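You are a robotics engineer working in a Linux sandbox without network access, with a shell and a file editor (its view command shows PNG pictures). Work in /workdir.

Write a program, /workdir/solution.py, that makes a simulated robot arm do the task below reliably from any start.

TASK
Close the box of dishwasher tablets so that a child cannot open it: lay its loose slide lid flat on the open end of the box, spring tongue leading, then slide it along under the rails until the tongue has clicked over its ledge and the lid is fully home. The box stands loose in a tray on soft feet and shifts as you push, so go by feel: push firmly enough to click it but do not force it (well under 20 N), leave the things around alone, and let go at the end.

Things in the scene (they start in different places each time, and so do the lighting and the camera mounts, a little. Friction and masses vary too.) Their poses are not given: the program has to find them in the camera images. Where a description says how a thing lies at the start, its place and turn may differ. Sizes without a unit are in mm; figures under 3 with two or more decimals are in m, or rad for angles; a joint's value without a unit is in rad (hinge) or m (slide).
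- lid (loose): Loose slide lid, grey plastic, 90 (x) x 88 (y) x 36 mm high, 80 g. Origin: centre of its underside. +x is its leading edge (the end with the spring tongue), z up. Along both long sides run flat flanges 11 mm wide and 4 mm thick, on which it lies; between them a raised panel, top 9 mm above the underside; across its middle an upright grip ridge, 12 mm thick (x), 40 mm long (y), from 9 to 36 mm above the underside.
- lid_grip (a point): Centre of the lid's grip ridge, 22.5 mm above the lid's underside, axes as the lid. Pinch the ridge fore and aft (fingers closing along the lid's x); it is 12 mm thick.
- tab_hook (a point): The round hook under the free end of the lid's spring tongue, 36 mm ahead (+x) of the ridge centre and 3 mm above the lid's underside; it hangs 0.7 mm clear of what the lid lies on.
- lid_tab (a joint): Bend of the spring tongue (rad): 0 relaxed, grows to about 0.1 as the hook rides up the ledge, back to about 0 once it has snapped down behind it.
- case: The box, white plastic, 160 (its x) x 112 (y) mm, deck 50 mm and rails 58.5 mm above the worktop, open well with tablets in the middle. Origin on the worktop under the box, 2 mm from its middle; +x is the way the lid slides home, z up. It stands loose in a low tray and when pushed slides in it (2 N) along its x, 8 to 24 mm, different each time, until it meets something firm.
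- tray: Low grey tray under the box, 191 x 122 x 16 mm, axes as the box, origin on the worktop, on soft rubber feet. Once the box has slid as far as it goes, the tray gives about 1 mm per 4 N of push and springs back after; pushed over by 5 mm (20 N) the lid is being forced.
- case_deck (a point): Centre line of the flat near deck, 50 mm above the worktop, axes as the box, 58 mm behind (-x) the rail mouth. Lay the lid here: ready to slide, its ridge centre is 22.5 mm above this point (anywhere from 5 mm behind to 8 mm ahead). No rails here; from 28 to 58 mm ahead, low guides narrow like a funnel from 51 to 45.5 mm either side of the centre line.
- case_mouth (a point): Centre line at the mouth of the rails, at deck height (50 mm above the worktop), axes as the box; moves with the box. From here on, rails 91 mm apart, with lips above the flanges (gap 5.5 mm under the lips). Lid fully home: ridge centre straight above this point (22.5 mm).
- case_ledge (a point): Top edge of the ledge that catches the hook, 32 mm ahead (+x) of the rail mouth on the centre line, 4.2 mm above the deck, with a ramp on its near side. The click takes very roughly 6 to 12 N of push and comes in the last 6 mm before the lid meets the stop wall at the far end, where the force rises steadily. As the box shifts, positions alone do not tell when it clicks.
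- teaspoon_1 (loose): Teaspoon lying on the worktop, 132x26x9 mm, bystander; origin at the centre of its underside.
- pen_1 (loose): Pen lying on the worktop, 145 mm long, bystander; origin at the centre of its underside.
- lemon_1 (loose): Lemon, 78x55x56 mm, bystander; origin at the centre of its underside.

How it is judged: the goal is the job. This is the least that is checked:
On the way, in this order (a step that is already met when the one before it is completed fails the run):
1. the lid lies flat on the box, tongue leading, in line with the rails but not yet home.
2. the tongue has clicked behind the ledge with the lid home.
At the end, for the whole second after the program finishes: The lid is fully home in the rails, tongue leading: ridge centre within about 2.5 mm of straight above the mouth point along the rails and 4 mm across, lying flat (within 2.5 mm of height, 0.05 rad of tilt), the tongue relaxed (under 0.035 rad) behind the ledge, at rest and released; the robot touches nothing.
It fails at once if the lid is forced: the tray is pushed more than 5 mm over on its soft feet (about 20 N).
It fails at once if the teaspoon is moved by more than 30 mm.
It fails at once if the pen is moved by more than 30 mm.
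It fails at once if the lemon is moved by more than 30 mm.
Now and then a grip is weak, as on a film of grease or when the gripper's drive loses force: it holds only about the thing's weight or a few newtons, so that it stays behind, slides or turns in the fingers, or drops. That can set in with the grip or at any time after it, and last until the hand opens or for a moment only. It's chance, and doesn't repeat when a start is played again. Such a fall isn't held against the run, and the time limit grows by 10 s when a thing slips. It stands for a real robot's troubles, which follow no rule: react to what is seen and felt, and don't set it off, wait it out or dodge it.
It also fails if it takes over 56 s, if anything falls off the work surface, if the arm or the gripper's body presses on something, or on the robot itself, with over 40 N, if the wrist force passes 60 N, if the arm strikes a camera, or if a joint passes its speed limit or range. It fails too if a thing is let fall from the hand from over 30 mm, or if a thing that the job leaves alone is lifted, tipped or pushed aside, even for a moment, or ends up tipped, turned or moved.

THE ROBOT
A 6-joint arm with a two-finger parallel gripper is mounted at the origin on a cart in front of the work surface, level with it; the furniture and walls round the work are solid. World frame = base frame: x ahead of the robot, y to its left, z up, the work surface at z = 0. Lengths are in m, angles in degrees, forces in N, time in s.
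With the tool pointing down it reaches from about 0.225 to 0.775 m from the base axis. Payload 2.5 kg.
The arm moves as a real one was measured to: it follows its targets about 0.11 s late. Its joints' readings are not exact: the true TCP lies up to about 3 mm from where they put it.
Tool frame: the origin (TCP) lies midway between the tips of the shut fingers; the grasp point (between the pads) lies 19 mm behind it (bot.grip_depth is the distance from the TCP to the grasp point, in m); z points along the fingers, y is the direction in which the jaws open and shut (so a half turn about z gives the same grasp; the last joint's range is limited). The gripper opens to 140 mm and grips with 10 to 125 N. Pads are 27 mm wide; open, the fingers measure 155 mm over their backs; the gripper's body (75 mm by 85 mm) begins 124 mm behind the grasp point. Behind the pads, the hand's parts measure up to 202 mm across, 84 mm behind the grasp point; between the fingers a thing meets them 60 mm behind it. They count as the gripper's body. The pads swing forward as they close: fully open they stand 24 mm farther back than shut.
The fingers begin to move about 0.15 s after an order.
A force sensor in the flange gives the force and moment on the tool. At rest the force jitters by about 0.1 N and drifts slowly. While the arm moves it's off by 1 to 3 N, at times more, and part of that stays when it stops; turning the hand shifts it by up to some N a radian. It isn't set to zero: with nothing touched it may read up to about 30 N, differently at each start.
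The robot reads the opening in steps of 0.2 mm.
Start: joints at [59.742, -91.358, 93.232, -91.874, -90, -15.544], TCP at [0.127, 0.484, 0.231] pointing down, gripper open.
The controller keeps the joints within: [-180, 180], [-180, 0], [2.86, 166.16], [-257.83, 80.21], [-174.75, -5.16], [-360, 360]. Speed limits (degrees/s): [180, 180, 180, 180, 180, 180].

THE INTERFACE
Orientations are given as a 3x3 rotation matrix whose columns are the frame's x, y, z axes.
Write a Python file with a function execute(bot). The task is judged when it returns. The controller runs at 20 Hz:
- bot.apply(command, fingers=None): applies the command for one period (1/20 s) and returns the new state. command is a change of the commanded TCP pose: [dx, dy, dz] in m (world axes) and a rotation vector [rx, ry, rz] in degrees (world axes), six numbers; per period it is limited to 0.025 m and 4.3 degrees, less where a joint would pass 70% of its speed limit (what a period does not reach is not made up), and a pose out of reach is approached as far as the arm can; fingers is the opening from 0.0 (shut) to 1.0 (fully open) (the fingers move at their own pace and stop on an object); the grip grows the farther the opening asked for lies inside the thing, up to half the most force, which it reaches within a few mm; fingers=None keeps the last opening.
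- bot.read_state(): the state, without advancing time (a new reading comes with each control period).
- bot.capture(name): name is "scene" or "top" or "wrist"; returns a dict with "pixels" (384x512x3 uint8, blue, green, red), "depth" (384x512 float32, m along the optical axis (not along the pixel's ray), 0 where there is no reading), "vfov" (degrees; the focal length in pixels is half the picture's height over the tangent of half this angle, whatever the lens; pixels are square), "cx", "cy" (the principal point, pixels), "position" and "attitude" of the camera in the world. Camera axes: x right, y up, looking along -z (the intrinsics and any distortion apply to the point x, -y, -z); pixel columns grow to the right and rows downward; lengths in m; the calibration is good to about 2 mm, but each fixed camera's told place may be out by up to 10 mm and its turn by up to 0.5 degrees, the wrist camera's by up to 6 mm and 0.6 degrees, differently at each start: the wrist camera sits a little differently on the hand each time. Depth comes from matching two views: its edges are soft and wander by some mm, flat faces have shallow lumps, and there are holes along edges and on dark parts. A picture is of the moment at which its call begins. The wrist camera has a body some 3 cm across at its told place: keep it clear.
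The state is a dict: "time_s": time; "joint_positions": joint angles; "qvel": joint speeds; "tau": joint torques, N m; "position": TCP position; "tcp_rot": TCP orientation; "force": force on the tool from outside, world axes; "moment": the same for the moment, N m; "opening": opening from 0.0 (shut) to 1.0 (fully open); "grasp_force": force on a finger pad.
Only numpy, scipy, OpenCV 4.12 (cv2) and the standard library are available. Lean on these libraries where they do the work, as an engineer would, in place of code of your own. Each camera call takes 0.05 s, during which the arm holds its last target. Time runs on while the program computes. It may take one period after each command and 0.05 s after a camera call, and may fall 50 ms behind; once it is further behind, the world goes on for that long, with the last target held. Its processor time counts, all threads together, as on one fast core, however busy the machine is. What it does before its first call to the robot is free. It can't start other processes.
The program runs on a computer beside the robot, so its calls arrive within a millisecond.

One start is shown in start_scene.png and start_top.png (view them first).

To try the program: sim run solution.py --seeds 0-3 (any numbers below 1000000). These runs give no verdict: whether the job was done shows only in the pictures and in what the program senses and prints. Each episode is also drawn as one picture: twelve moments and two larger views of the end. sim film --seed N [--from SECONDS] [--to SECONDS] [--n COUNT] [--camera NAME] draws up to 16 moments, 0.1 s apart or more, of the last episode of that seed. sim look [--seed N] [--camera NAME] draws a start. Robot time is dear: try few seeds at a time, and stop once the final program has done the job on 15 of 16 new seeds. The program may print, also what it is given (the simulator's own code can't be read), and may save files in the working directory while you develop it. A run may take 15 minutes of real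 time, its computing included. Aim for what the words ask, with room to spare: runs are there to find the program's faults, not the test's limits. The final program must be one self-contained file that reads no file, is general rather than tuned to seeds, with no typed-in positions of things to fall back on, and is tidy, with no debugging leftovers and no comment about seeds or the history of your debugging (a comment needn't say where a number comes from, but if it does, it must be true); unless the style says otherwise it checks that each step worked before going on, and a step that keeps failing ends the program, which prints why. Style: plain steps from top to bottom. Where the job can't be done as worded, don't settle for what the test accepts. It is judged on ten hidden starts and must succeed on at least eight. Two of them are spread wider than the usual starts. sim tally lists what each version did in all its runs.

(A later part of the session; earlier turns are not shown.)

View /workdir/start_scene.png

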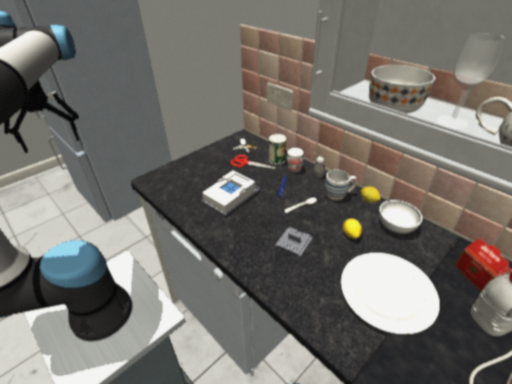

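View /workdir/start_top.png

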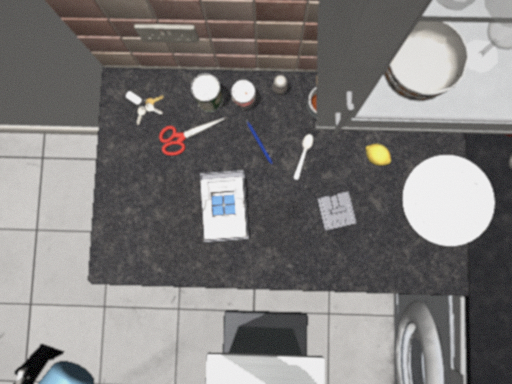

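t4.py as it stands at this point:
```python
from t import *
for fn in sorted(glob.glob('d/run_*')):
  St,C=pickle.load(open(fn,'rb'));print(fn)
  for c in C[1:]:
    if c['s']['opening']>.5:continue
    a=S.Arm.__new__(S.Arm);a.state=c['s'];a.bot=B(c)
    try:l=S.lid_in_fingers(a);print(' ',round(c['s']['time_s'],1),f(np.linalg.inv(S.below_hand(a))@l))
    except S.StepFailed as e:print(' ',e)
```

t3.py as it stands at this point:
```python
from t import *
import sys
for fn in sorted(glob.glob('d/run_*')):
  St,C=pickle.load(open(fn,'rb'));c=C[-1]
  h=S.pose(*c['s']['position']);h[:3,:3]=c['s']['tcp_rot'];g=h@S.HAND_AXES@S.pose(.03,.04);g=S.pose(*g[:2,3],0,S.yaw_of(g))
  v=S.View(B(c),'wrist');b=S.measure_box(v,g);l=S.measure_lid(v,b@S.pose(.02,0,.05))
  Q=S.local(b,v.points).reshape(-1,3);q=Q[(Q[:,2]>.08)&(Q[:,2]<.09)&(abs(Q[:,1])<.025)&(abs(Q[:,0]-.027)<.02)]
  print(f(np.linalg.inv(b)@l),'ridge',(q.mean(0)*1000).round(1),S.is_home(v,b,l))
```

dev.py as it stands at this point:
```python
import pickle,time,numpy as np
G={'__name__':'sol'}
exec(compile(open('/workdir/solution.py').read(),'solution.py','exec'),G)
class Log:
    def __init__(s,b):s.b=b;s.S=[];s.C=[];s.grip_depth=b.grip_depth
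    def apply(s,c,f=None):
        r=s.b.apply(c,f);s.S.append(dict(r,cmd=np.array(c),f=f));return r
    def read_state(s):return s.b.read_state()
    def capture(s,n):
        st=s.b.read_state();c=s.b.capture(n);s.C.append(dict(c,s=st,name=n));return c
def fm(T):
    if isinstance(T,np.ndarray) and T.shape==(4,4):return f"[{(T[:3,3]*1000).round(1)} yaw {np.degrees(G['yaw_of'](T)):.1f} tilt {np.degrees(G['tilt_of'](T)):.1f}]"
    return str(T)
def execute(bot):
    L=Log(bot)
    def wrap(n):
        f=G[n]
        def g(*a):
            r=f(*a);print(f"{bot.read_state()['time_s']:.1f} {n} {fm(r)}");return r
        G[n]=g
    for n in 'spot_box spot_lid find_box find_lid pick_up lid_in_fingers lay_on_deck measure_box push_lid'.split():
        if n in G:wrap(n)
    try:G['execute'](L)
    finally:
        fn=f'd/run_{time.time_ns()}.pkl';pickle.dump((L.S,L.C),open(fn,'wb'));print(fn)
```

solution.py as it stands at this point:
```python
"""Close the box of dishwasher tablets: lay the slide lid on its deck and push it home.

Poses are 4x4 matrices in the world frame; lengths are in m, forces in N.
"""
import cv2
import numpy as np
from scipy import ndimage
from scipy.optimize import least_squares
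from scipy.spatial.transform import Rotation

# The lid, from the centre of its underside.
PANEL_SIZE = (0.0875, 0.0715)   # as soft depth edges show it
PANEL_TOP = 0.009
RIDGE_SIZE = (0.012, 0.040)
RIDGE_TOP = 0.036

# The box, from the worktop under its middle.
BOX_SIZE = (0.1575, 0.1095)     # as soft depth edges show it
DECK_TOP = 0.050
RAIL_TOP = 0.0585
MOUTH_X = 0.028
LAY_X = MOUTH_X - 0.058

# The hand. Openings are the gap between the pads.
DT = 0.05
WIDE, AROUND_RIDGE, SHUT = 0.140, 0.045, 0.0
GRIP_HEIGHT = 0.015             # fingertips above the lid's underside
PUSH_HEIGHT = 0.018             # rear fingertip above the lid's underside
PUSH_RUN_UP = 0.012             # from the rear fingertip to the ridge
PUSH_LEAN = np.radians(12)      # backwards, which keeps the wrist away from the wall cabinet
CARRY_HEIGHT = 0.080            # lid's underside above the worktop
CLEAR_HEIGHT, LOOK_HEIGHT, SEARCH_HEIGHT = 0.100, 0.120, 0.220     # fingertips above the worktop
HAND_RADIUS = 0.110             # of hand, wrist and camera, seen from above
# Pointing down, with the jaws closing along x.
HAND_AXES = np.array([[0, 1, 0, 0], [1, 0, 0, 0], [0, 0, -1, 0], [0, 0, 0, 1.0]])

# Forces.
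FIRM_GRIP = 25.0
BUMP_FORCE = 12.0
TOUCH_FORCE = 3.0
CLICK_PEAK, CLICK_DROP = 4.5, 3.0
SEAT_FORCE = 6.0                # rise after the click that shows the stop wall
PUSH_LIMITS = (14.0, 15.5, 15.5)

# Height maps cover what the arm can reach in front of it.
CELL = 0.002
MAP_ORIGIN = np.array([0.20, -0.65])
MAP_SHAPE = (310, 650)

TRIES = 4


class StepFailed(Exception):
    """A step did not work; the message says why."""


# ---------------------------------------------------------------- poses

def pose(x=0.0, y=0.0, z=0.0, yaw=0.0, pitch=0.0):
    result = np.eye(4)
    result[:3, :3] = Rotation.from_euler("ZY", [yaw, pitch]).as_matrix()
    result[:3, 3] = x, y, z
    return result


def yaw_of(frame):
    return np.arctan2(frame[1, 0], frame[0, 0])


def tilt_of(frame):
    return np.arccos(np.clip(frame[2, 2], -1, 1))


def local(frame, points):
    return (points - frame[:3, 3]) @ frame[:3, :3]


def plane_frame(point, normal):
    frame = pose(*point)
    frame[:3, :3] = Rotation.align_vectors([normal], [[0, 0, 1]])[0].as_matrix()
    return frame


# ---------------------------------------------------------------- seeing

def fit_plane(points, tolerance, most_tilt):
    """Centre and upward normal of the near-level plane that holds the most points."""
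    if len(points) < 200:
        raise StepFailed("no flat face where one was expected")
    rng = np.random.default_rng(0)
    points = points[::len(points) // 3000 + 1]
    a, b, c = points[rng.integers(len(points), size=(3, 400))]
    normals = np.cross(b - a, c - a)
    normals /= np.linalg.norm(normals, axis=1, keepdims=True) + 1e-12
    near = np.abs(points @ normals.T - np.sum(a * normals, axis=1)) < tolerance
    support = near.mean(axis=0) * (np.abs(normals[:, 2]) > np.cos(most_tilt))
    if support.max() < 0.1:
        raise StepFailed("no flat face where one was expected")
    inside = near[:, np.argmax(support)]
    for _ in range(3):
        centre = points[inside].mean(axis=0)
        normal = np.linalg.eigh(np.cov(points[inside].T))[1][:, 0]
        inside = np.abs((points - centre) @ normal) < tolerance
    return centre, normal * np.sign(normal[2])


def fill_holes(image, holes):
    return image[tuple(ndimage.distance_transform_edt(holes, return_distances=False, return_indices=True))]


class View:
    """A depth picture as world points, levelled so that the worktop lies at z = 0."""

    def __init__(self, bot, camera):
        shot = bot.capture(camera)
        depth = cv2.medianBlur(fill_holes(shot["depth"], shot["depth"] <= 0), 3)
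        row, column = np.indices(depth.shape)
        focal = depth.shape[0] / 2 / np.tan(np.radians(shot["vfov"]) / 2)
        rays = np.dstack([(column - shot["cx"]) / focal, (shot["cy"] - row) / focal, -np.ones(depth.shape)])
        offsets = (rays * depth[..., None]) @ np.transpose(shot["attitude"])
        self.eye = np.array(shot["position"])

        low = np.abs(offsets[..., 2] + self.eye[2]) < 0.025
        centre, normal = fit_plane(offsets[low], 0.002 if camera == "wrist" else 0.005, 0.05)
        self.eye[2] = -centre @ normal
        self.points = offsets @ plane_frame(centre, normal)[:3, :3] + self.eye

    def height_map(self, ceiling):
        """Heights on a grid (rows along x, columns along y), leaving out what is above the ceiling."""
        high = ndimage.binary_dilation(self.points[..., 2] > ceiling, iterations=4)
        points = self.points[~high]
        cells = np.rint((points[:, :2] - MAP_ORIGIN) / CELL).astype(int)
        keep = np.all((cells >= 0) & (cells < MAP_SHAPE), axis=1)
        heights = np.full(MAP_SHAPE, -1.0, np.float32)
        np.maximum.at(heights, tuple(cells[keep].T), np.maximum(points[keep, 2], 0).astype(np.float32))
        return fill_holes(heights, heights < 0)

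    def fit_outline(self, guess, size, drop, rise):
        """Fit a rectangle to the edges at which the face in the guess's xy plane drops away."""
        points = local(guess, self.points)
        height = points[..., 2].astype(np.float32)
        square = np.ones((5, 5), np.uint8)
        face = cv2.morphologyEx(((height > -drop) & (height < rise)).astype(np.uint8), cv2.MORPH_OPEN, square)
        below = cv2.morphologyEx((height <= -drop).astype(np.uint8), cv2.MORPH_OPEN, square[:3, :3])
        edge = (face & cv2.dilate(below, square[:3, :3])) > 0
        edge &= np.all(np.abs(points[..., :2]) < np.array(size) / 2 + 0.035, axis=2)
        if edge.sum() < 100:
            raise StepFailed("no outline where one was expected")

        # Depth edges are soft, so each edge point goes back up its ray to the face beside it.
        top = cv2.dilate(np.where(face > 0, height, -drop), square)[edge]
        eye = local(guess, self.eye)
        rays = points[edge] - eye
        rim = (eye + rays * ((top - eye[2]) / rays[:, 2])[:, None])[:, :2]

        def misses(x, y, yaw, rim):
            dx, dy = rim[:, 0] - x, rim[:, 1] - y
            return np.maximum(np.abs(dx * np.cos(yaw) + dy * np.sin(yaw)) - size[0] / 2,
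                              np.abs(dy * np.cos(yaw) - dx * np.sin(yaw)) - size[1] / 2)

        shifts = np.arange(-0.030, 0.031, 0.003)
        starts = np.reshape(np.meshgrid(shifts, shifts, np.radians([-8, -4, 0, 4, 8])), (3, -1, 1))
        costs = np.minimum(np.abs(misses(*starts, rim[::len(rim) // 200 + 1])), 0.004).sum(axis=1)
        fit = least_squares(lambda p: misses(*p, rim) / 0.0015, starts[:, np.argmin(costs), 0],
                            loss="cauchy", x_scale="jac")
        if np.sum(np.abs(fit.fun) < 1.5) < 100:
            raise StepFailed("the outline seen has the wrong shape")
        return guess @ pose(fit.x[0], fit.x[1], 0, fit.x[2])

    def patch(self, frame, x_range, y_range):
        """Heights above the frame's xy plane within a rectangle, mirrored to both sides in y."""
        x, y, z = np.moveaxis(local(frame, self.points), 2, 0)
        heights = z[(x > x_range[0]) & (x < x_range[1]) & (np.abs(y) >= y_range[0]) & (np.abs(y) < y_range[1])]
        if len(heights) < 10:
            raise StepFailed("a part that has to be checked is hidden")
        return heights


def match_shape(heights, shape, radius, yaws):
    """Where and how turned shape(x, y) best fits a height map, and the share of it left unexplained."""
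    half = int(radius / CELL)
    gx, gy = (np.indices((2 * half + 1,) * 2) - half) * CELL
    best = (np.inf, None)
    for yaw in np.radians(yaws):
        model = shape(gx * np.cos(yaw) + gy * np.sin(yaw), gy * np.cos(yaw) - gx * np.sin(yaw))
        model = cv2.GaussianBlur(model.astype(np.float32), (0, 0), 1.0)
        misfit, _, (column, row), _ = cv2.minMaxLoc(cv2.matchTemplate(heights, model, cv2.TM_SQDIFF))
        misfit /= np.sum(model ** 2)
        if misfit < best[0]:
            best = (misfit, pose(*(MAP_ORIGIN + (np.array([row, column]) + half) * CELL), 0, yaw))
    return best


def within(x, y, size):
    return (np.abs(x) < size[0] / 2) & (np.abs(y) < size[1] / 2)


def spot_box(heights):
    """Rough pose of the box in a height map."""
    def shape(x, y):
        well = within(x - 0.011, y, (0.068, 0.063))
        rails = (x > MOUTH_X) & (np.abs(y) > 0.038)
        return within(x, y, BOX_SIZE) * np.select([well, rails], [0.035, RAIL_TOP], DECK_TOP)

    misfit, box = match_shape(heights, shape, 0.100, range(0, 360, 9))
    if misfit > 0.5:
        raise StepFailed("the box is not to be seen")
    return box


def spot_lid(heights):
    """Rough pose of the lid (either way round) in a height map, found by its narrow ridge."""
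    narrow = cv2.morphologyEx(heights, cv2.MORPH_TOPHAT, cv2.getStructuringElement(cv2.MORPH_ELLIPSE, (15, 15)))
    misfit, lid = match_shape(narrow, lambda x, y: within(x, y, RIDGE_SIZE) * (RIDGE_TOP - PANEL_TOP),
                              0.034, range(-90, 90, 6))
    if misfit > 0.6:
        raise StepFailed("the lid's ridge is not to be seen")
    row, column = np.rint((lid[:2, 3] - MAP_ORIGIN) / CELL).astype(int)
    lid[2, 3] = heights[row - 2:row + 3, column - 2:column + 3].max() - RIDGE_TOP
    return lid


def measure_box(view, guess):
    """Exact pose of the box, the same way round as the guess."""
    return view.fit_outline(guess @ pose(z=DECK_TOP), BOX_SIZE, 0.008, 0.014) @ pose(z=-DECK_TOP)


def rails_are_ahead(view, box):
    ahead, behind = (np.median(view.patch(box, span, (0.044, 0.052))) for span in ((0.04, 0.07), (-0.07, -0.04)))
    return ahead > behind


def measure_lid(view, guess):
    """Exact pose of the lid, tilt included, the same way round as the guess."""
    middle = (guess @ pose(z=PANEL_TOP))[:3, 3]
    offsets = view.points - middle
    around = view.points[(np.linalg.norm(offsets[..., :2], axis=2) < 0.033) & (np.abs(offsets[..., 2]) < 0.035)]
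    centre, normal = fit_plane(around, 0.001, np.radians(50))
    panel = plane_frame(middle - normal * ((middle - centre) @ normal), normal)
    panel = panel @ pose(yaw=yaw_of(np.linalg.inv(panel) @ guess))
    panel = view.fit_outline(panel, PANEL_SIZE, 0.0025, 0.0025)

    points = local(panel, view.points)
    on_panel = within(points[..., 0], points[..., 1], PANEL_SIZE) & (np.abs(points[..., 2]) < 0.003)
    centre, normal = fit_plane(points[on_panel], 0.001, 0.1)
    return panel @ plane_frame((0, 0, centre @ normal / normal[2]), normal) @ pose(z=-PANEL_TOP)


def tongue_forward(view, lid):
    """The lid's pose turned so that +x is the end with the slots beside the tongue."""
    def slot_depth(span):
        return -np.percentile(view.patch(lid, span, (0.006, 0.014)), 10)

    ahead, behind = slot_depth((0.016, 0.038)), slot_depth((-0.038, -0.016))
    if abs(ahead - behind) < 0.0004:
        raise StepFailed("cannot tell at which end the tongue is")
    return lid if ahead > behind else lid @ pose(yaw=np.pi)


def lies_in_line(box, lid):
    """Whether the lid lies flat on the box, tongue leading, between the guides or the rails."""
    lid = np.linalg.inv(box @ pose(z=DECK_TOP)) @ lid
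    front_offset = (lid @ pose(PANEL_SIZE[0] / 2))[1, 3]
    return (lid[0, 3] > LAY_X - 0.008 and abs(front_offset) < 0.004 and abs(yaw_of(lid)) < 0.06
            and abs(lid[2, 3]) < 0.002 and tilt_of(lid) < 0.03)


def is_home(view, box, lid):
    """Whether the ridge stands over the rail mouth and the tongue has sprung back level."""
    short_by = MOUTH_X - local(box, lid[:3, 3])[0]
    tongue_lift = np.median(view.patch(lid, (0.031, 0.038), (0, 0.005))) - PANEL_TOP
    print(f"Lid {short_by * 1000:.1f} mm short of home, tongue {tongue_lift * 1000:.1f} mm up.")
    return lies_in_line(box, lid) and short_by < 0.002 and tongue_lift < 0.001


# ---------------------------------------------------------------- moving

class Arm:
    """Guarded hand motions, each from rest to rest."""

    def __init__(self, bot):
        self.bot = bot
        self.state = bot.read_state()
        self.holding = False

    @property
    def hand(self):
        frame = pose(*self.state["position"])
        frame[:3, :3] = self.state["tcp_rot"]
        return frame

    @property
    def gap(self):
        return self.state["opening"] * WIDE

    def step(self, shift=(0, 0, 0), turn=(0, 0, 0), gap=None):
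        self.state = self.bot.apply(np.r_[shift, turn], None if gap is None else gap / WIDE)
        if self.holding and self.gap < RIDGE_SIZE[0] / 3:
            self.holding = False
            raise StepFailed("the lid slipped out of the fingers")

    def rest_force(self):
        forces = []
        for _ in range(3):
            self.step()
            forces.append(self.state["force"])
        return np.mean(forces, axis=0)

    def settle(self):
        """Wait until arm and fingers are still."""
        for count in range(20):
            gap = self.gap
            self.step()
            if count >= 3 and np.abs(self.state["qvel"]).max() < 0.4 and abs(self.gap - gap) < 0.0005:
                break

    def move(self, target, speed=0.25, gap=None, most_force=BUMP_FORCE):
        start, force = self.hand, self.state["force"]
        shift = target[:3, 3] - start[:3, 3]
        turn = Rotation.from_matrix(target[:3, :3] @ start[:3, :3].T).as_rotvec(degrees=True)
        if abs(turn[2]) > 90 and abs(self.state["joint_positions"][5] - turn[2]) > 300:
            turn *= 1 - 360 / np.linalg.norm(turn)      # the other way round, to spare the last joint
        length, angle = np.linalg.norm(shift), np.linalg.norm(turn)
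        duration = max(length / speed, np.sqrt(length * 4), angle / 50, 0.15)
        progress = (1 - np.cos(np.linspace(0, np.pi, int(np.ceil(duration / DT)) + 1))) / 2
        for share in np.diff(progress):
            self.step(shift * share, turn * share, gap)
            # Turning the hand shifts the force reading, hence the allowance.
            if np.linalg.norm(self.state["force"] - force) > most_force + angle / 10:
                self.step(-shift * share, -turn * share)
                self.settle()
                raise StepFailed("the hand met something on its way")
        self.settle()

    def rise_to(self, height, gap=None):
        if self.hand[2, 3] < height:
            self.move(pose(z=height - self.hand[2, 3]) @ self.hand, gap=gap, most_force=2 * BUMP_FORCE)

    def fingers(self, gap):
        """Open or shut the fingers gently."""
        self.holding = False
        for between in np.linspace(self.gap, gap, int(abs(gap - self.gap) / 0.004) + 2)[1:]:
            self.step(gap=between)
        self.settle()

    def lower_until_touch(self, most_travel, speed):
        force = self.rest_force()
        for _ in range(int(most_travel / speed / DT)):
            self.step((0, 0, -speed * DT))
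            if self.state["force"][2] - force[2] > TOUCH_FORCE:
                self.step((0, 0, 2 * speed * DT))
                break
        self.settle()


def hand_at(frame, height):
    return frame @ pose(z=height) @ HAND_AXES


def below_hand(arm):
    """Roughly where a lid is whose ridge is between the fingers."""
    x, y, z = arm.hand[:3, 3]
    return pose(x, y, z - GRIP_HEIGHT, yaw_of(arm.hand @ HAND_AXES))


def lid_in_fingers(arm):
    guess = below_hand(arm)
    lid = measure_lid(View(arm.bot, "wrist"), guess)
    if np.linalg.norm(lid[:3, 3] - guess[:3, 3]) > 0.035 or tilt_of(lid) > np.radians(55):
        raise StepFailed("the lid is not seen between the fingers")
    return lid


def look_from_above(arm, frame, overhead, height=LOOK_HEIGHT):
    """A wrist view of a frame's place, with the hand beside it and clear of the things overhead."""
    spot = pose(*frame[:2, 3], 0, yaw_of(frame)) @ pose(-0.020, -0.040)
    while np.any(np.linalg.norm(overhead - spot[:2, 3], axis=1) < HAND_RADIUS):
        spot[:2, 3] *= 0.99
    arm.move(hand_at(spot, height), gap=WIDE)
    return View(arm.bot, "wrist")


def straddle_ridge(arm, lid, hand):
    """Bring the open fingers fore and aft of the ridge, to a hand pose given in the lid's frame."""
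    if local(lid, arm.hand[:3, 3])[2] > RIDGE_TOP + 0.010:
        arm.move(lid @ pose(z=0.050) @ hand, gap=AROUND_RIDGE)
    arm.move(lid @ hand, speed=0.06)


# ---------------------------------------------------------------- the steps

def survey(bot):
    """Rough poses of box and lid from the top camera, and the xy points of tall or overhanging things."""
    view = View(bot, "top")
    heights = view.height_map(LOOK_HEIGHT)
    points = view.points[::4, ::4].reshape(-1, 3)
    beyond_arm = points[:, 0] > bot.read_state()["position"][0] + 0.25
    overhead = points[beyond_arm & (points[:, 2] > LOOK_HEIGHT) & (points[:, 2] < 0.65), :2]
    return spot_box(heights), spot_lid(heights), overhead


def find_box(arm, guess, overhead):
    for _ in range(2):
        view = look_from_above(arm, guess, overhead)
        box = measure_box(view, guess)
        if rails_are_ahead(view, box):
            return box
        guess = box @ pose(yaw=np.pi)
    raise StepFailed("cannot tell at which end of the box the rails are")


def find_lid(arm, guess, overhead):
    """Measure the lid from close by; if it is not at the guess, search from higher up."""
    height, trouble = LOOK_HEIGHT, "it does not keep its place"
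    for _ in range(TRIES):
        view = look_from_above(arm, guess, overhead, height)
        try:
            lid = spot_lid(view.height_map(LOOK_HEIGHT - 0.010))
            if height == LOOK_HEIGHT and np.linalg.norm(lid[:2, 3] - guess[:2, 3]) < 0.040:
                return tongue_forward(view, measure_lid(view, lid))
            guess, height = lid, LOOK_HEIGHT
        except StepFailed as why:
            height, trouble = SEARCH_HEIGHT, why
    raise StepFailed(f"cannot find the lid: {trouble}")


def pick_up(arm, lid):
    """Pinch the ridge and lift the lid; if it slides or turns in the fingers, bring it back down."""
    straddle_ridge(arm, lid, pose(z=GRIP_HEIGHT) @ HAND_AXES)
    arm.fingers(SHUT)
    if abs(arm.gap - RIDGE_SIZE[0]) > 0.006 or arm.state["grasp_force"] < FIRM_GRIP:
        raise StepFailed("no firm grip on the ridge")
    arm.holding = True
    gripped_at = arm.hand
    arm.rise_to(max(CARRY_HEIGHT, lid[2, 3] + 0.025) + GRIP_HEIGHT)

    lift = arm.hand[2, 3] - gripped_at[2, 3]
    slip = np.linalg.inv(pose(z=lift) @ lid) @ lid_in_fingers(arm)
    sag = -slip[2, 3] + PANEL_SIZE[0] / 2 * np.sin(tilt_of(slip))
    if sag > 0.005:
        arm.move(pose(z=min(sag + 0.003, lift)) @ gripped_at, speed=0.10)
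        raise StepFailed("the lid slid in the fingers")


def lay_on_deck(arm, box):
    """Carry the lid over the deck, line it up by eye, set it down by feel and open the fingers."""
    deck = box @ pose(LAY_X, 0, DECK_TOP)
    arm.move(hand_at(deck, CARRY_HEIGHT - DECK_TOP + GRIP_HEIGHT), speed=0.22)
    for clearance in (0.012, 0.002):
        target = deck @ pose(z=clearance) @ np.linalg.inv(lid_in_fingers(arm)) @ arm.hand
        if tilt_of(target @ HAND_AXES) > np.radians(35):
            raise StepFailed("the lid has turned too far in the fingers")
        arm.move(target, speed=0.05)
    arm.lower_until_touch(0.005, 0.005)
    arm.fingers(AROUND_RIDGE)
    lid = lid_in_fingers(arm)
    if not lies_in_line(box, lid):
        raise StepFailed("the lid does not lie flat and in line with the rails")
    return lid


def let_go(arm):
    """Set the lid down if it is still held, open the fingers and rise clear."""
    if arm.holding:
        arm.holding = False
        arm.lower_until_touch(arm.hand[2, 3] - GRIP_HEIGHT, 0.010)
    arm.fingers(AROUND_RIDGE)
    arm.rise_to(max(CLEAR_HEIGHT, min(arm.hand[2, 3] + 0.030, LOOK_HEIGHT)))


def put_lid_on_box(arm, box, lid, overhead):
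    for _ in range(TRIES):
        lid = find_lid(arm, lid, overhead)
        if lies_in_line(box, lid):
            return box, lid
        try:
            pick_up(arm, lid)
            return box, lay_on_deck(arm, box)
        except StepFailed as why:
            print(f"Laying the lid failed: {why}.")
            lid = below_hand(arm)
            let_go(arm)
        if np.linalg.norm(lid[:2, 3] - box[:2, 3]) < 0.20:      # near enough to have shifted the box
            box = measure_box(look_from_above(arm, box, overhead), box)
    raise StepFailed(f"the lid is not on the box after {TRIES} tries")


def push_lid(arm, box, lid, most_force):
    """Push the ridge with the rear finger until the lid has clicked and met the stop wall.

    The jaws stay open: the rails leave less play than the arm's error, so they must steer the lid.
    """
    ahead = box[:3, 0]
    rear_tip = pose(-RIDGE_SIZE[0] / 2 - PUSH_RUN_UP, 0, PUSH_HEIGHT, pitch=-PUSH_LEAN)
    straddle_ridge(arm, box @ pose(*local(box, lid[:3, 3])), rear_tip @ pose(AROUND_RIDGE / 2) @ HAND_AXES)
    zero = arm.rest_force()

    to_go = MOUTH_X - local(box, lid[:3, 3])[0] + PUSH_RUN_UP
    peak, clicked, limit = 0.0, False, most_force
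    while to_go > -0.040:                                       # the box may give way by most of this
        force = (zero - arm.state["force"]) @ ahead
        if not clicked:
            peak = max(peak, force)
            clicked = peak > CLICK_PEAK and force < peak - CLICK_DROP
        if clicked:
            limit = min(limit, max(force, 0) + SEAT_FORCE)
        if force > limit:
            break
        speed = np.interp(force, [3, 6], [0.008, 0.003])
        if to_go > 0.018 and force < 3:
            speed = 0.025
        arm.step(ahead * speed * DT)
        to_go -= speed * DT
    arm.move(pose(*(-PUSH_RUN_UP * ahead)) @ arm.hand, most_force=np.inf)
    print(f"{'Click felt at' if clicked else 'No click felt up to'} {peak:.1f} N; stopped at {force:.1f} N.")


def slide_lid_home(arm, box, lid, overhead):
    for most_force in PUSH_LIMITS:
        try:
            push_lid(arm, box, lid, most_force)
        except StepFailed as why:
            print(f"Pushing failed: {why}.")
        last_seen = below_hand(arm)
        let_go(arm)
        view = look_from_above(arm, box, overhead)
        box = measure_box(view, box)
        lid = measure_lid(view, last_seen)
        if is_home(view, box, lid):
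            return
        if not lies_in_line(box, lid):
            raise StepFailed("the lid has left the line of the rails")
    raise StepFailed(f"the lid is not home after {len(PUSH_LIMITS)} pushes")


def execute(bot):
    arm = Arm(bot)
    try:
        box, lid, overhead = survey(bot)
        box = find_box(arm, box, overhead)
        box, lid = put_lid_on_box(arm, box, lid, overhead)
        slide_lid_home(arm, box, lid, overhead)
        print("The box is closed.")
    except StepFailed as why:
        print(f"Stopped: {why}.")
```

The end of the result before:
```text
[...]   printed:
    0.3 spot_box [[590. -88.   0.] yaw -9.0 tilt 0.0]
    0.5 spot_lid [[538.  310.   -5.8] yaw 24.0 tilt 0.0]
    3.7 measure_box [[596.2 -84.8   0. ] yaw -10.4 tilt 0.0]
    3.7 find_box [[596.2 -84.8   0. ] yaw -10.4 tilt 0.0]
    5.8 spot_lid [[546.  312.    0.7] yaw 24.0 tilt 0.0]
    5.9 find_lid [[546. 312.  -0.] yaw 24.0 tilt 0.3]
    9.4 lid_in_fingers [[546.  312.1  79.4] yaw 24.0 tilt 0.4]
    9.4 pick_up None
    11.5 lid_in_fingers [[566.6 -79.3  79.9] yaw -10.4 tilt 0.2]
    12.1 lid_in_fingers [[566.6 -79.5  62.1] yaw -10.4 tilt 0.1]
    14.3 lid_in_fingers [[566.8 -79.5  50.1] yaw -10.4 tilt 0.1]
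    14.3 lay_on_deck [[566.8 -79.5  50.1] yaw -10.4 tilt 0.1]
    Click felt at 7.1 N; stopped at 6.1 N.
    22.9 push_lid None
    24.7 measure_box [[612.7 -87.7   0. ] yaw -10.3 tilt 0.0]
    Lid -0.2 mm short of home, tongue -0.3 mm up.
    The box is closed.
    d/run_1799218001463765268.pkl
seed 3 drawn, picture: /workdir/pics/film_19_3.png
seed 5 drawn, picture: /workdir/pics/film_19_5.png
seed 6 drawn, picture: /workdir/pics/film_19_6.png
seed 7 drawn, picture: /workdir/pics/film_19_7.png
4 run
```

```bash
cd /workdir; python3 - <<'E'
s=open('solution.py').read()
def rep(a,b):
    global s
    assert s.count(a)==1,a
    s=s.replace(a,b)
rep('''        fit = least_squares(lambda p: misses(*p, rim) / 0.0015, starts[:, np.argmin(costs), 0],
                            loss="cauchy", x_scale="jac")
''','''        start = starts[:, np.argmin(costs), 0]
        fit = least_squares(lambda change: misses(*(start + change), rim) / 0.0015, np.zeros(3),
                            loss="cauchy", x_scale=[0.001, 0.001, 0.02])
''')
rep('''        return guess @ pose(fit.x[0], fit.x[1], 0, fit.x[2])
''','''        x, y, yaw = start + fit.x
        return guess @ pose(x, y, 0, yaw)
''')
rep('''HAND_RADIUS = 0.110             # of hand, wrist and camera, seen from above
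''','''WRIST_ROOM = 0.075              # kept between the wrist's axis and anything tall or overhanging
CAMERA_ROOM = 0.060             # more of it on the side of the wrist camera
''')
rep('''    """Guarded hand motions, each from rest to rest."""

    def __init__(self, bot):
        self.bot = bot
''','''    """Guarded hand motions, each from rest to rest. Overhead: xy points of things the wrist could hit."""

    def __init__(self, bot, overhead):
        self.bot = bot
        self.overhead = overhead
''')
rep('''    def rise_to(self''','''    def free_x(self, *ys):
        """How far forward the upright hand may go anywhere between these y."""
        x, y = self.overhead.T
        return x[(y > min(ys) - WRIST_ROOM) & (y < max(ys) + WRIST_ROOM)].min(initial=np.inf) - WRIST_ROOM

    def travel(self, target, speed=0.25, gap=None):
        """Move across the worktop, drawing back first and reaching in last where something overhangs."""
        free_x = self.free_x(self.hand[1, 3], target[1, 3])
        for end in (self.hand, target):
            if end[0, 3] > free_x + 0.005:
                self.move(pose(free_x - end[0, 3]) @ end, speed, gap)
        self.move(target, speed, gap)

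    def rise_to(self''')
rep('def move(self, target, speed=0.25,','def move(self, target, speed=0.25,')
rep('''def look_from_above(arm, frame, overhead, height''','''def look_from_above(arm, frame, height''')
rep('''    while np.any(np.linalg.norm(overhead - spot[:2, 3], axis=1) < HAND_RADIUS):
        spot[:2, 3] *= 0.99
    arm.move(hand_at(spot, height), gap=WIDE)
''','''    camera_forward = max(-np.sin(yaw_of(spot)), 0)
    spot[0, 3] = min(spot[0, 3], arm.free_x(spot[1, 3], frame[1, 3] + 0.040) - CAMERA_ROOM * camera_forward)
    arm.travel(hand_at(spot, height), gap=WIDE)
''')
rep('arm.move(lid @ pose(z=0.050) @ hand','arm.travel(lid @ pose(z=0.050) @ hand')
rep('arm.move(hand_at(deck, CARRY','arm.travel(hand_at(deck, CARRY')
rep('view.points[::4, ::4].reshape(-1, 3)','view.points.reshape(-1, 3)')
rep('''def straddle_ridge(''','''def leaning_hand():
    """The hand's pose, in the lid's frame, for moving the lid with one finger."""
    rear_tip = pose(-RIDGE_SIZE[0] / 2 - PUSH_RUN_UP, 0, PUSH_HEIGHT, pitch=-PUSH_LEAN)
    return rear_tip @ pose(AROUND_RIDGE / 2) @ HAND_AXES


def straddle_ridge(''')
rep('''    rear_tip = pose(-RIDGE_SIZE[0] / 2 - PUSH_RUN_UP, 0, PUSH_HEIGHT, pitch=-PUSH_LEAN)
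    straddle_ridge(arm, box @ pose(*local(box, lid[:3, 3])), rear_tip @ pose(AROUND_RIDGE / 2) @ HAND_AXES)
''','''    straddle_ridge(arm, box @ pose(*local(box, lid[:3, 3])), leaning_hand())
''')
rep('''def pick_up(''','''def draw_out(arm, lid):
    """If the wrist has no room above the lid, draw the lid nearer with the front finger."""
    too_far = lid[0, 3] - arm.free_x(lid[1, 3])
    if too_far < 0.010:
        return lid
    if lid[0, 0] < 0:
        lid = lid @ pose(yaw=np.pi)
    distance = too_far / max(lid[0, 0], 0.6)
    slack = AROUND_RIDGE - RIDGE_SIZE[0] - PUSH_RUN_UP
    straddle_ridge(arm, lid, leaning_hand())
    arm.move(lid @ pose(-distance - slack) @ leaning_hand(), speed=0.04)
    arm.move(lid @ pose(-distance) @ leaning_hand())
    arm.rise_to(CLEAR_HEIGHT)
    return find_lid(arm, lid @ pose(-distance))


def pick_up(''')
rep('''            pick_up(arm, lid)
''','''            pick_up(arm, draw_out(arm, lid))
''')
rep('''    arm = Arm(bot)
    try:
        box, lid, overhead = survey(bot)
''','''    try:
        box, lid, overhead = survey(bot)
        arm = Arm(bot, OVERHEAD)
''')
s=s.replace('box, lid, overhead = survey','box, lid, OVERHEAD = survey').replace('spot_lid(heights), overhead','spot_lid(heights), OVERHEAD').replace('(self, bot, overhead)','(self, bot, OVERHEAD)')
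s=s.replace(', overhead','').replace('OVERHEAD','overhead')
open('solution.py','w').write(s)
E
grep -n overhead solution.py; python3 t4.py | sed 's/np.float64//g' | tail -22; python3 t3.py 2>&1| grep -v Trace | head -8; sim run dev.py --seeds 6,8,9,10
```

```text
284:    def __init__(self, bot, overhead):
286:        self.overhead = overhead
341:        x, y = self.overhead.T
392:    """A wrist view of a frame's place, with the hand beside it and clear of the things overhead."""
421:    overhead = points[beyond_arm & (points[:, 2] > LOOK_HEIGHT) & (points[:, 2] < 0.65), :2]
422:    return spot_box(heights), spot_lid(heights), overhead
576:        box, lid, overhead = survey(bot)
577:        arm = Arm(bot, overhead)
d/run_1799217821630690109.pkl
  13.7 (array([ 0.8,  0.3, -0.2]), (-0.22), (0.52))
  16.1 (array([ 1. ,  0. , -0.3]), (-0.34), (0.38))
  16.8 (array([ 0.9,  0.2, -0.2]), (0.03), (0.79))
  18.7 (array([ 0.8,  0.2, -0.1]), (-0.19), (0.19))
d/run_1799217980293458611.pkl
  8.4 (array([ 3.5,  1.3, -0.3]), (0.25), (0.31))
d/run_1799217999216330344.pkl
  9.4 (array([ 1.2,  0.7, -0.2]), (0.34), (0.38))
  10.8 (array([ 1.8,  1.3, -6.4]), (0.06), (0.84))
  11.3 (array([ 1.9,  1.3, -6.5]), (0.11), (0.19))
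  13.4 (array([ 1.8,  1. , -6.4]), (0.47), (0.15))
d/run_1799217999922444005.pkl
  10.6 (array([ 2.4,  0.7, -0.4]), (-0.15), (0.33))
  13.0 (array([ 2.3,  1.3, -0.5]), (-0.15), (0.39))
  13.7 (array([ 2.7,  1.1, -0.5]), (0.05), (0.12))
  15.8 (array([ 2.4,  1.3, -0.3]), (-0.13), (0.07))
d/run_1799218001463765268.pkl
  9.4 (array([-0.9, -0.2, -0.2]), (0.18), (0.4))
  11.4 (array([-0.7, -0.2, -0.1]), (0.12), (0.2))
  12.1 (array([-0.8, -0.3, -0.1]), (0.04), (0.07))
  14.2 (array([-0.9, -0.1, -0.1]), (0.3), (0.13))
/workdir/t3.py:8: RuntimeWarning: Mean of empty slice.
  print(f(np.linalg.inv(b)@l),'ridge',(q.mean(0)*1000).round(1),S.is_home(v,b,l))
numpy/_core/_methods.py:136: RuntimeWarning: invalid value encountered in divide
  ret = um.true_divide(
Lid 0.0 mm short of home, tongue -0.4 mm up.
(array([28. ,  0.3, 49.8]), np.float64(-0.18), np.float64(0.17)) ridge [27.1  1.2 85. ] True
Lid -4.5 mm short of home, tongue -8.2 mm up.
(array([32.5,  0.8, 49.7]), np.float64(2.16), np.float64(0.46)) ridge [nan nan nan] True
seed 6: ran (32.07 s, 1.12 s of it while the program computed)
  peaks (forces smoothed over 0.04 s; joint_speed as a share of its limit): {'wrist_N': 9.84, 'joint_speed': 0.44}
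  printed:
    0.3 spot_box [[562. 170.   0.] yaw 0.0 tilt 0.0]
    0.4 spot_lid [[ 616.  -150.    -1.5] yaw -12.0 tilt 0.0]
    2.9 measure_box [[571.6 166.1   0. ] yaw -4.5 tilt 0.0]
    2.9 find_box [[571.6 166.1   0. ] yaw -4.5 tilt 0.0]
    4.7 spot_lid [[ 6.28e+02 -1.52e+02  6.00e-01] yaw -6.0 tilt 0.0]
    4.8 find_lid [[ 627.2 -151.5   -0. ] yaw -6.7 tilt 0.3]
    11.7 spot_lid [[ 576.  -146.     0.8] yaw -12.0 tilt 0.0]
    11.7 find_lid [[ 576.3 -145.2   -0. ] yaw -6.7 tilt 0.2]
    15.3 lid_in_fingers [[ 579.9 -145.1   79.3] yaw -6.5 tilt 0.2]
    15.3 pick_up None
    17.0 lid_in_fingers [[545.1 168.1  79.7] yaw -4.1 tilt 0.1]
    17.8 lid_in_fingers [[541.6 168.5  62. ] yaw -4.6 tilt 0.0]
    20.0 lid_in_fingers [[541.8 168.6  50.1] yaw -4.0 tilt 0.2]
    20.0 lay_on_deck [[541.8 168.6  50.1] yaw -4.0 tilt 0.2]
    Click felt at 8.5 N; stopped at 6.0 N.
    28.7 push_lid None
    30.7 measure_box [[593.3 164.    0. ] yaw -4.5 tilt 0.0]
    Lid -0.0 mm short of home, tongue -0.3 mm up.
    The box is closed.
    d/run_1799218160728877420.pkl
seed 8: ran (24.62 s, 1.42 s of it while the program computed)
  peaks (forces smoothed over 0.04 s; joint_speed as a share of its limit): {'wrist_N': 7.71, 'joint_speed': 0.39}
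  printed:
    0.7 spot_box [[468. 146.   0.] yaw 9.0 tilt 0.0]
    0.9 spot_lid [[568.  -56.   -1.6] yaw -12.0 tilt 0.0]
    3.3 measure_box [[466.2 147.    0. ] yaw 11.7 tilt 0.0]
    3.3 find_box [[466.2 147.    0. ] yaw 11.7 tilt 0.0]
    4.9 spot_lid [[566.  -54.    0.6] yaw -12.0 tilt 0.0]
    5.0 find_lid [[566.7 -53.8  -0. ] yaw -10.3 tilt 0.2]
    8.6 lid_in_fingers [[565.1 -52.8  79.1] yaw -11.1 tilt 0.3]
    8.6 pick_up None
    10.0 lid_in_fingers [[435.2 141.2  79.6] yaw 11.0 tilt 0.2]
    10.7 lid_in_fingers [[436.5 141.1  62.1] yaw 11.6 tilt 0.1]
    12.9 lid_in_fingers [[436.6 140.9  50. ] yaw 12.5 tilt 0.2]
    12.9 lay_on_deck [[436.6 140.9  50. ] yaw 12.5 tilt 0.2]
    Click felt at 8.0 N; stopped at 7.0 N.
    21.5 push_lid None
    23.3 measure_box [[482.3 150.6   0. ] yaw 11.9 tilt 0.0]
    Lid -0.5 mm short of home, tongue -0.1 mm up.
    The box is closed.
    d/run_1799218151152323816.pkl
seed 9: ran (34.27 s, 1.27 s of it while the program computed)
  peaks (forces smoothed over 0.04 s; joint_speed as a share of its limit): {'wrist_N': 10.68, 'joint_speed': 0.4}
  printed:
    0.5 spot_box [[534. -68.   0.] yaw 9.0 tilt 0.0]
    0.7 spot_lid [[534.  126.   -5.6] yaw 36.0 tilt 0.0]
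    4.0 measure_box [[527.1 -73.5   0. ] yaw 11.5 tilt 0.0]
    4.0 find_box [[527.1 -73.5   0. ] yaw 11.5 tilt 0.0]
    5.3 spot_lid [[528.  120.    0.7] yaw 42.0 tilt 0.0]
    5.3 find_lid [[526.7 120.8  -0. ] yaw 42.8 tilt 0.3]
    8.9 lid_in_fingers [[529.  123.3  74.4] yaw 43.4 tilt 0.5]
    Laying the lid failed: the lid slid in the fingers.
    13.7 measure_box [[527.  -73.5   0. ] yaw 11.6 tilt 0.0]
    15.0 spot_lid [[530.  122.    0.6] yaw 42.0 tilt 0.0]
    15.0 find_lid [[528.5 123.   -0. ] yaw 42.4 tilt 0.4]
    18.6 lid_in_fingers [[531.5 125.1  79.3] yaw 42.9 tilt 0.3]
    18.6 pick_up None
    19.8 lid_in_fingers [[500.8 -79.2  79.7] yaw 12.2 tilt 0.2]
    20.5 lid_in_fingers [[498.  -79.5  62.1] yaw 11.6 tilt 0.1]
    22.7 lid_in_fingers [[497.1 -79.7  50. ] yaw 11.4 tilt 0.2]
    22.7 lay_on_deck [[497.1 -79.7  50. ] yaw 11.4 tilt 0.2]
    Click felt at 9.4 N; stopped at 6.5 N.
    30.9 push_lid None
    32.9 measure_box [[543.9 -70.    0. ] yaw 11.6 tilt 0.0]
    Lid -0.4 mm short of home, tongue -0.4 mm up.
    The box is closed.
    d/run_1799218170154661642.pkl
seed 10: ran (25.7 s, 1.4 s of it while the program computed)
  peaks (forces smoothed over 0.04 s; joint_speed as a share of its limit): {'wrist_N': 10.24, 'joint_speed': 0.53}
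  printed:
    0.9 spot_box [[628.  92.   0.] yaw -18.0 tilt 0.0]
    1.0 spot_lid [[424.  -76.   -5.9] yaw 18.0 tilt 0.0]
    3.9 measure_box [[625.3  96.1  -0. ] yaw -13.5 tilt 0.0]
    3.9 find_box [[625.3  96.1  -0. ] yaw -13.5 tilt 0.0]
    6.1 spot_lid [[ 4.24e+02 -7.60e+01  3.00e-01] yaw 24.0 tilt 0.0]
    6.1 find_lid [[ 4.237e+02 -7.660e+01  1.000e-01] yaw 23.4 tilt 0.3]
    9.7 lid_in_fingers [[422.  -77.3  79.4] yaw 23.0 tilt 0.3]
    9.7 pick_up None
    11.7 lid_in_fingers [[593.9 103.6  79.6] yaw -13.8 tilt 0.3]
    12.3 lid_in_fingers [[596.2 103.1  62.1] yaw -13.4 tilt 0.0]
    14.4 lid_in_fingers [[596.2 103.2  50.1] yaw -13.1 tilt 0.1]
    14.4 lay_on_deck [[596.2 103.2  50.1] yaw -13.1 tilt 0.1]
    Click felt at 9.9 N; stopped at 6.7 N.
    22.5 push_lid None
    24.3 measure_box [[634.7  93.8   0. ] yaw -13.2 tilt 0.0]
    Lid -0.2 mm short of home, tongue -0.2 mm up.
    The box is closed.
    d/run_1799218150447326575.pkl
seed 6 drawn, picture: /workdir/pics/film_23_6.png
seed 8 drawn, picture: /workdir/pics/film_23_8.png
seed 9 drawn, picture: /workdir/pics/film_23_9.png
seed 10 drawn, picture: /workdir/pics/film_23_10.png
4 run
```

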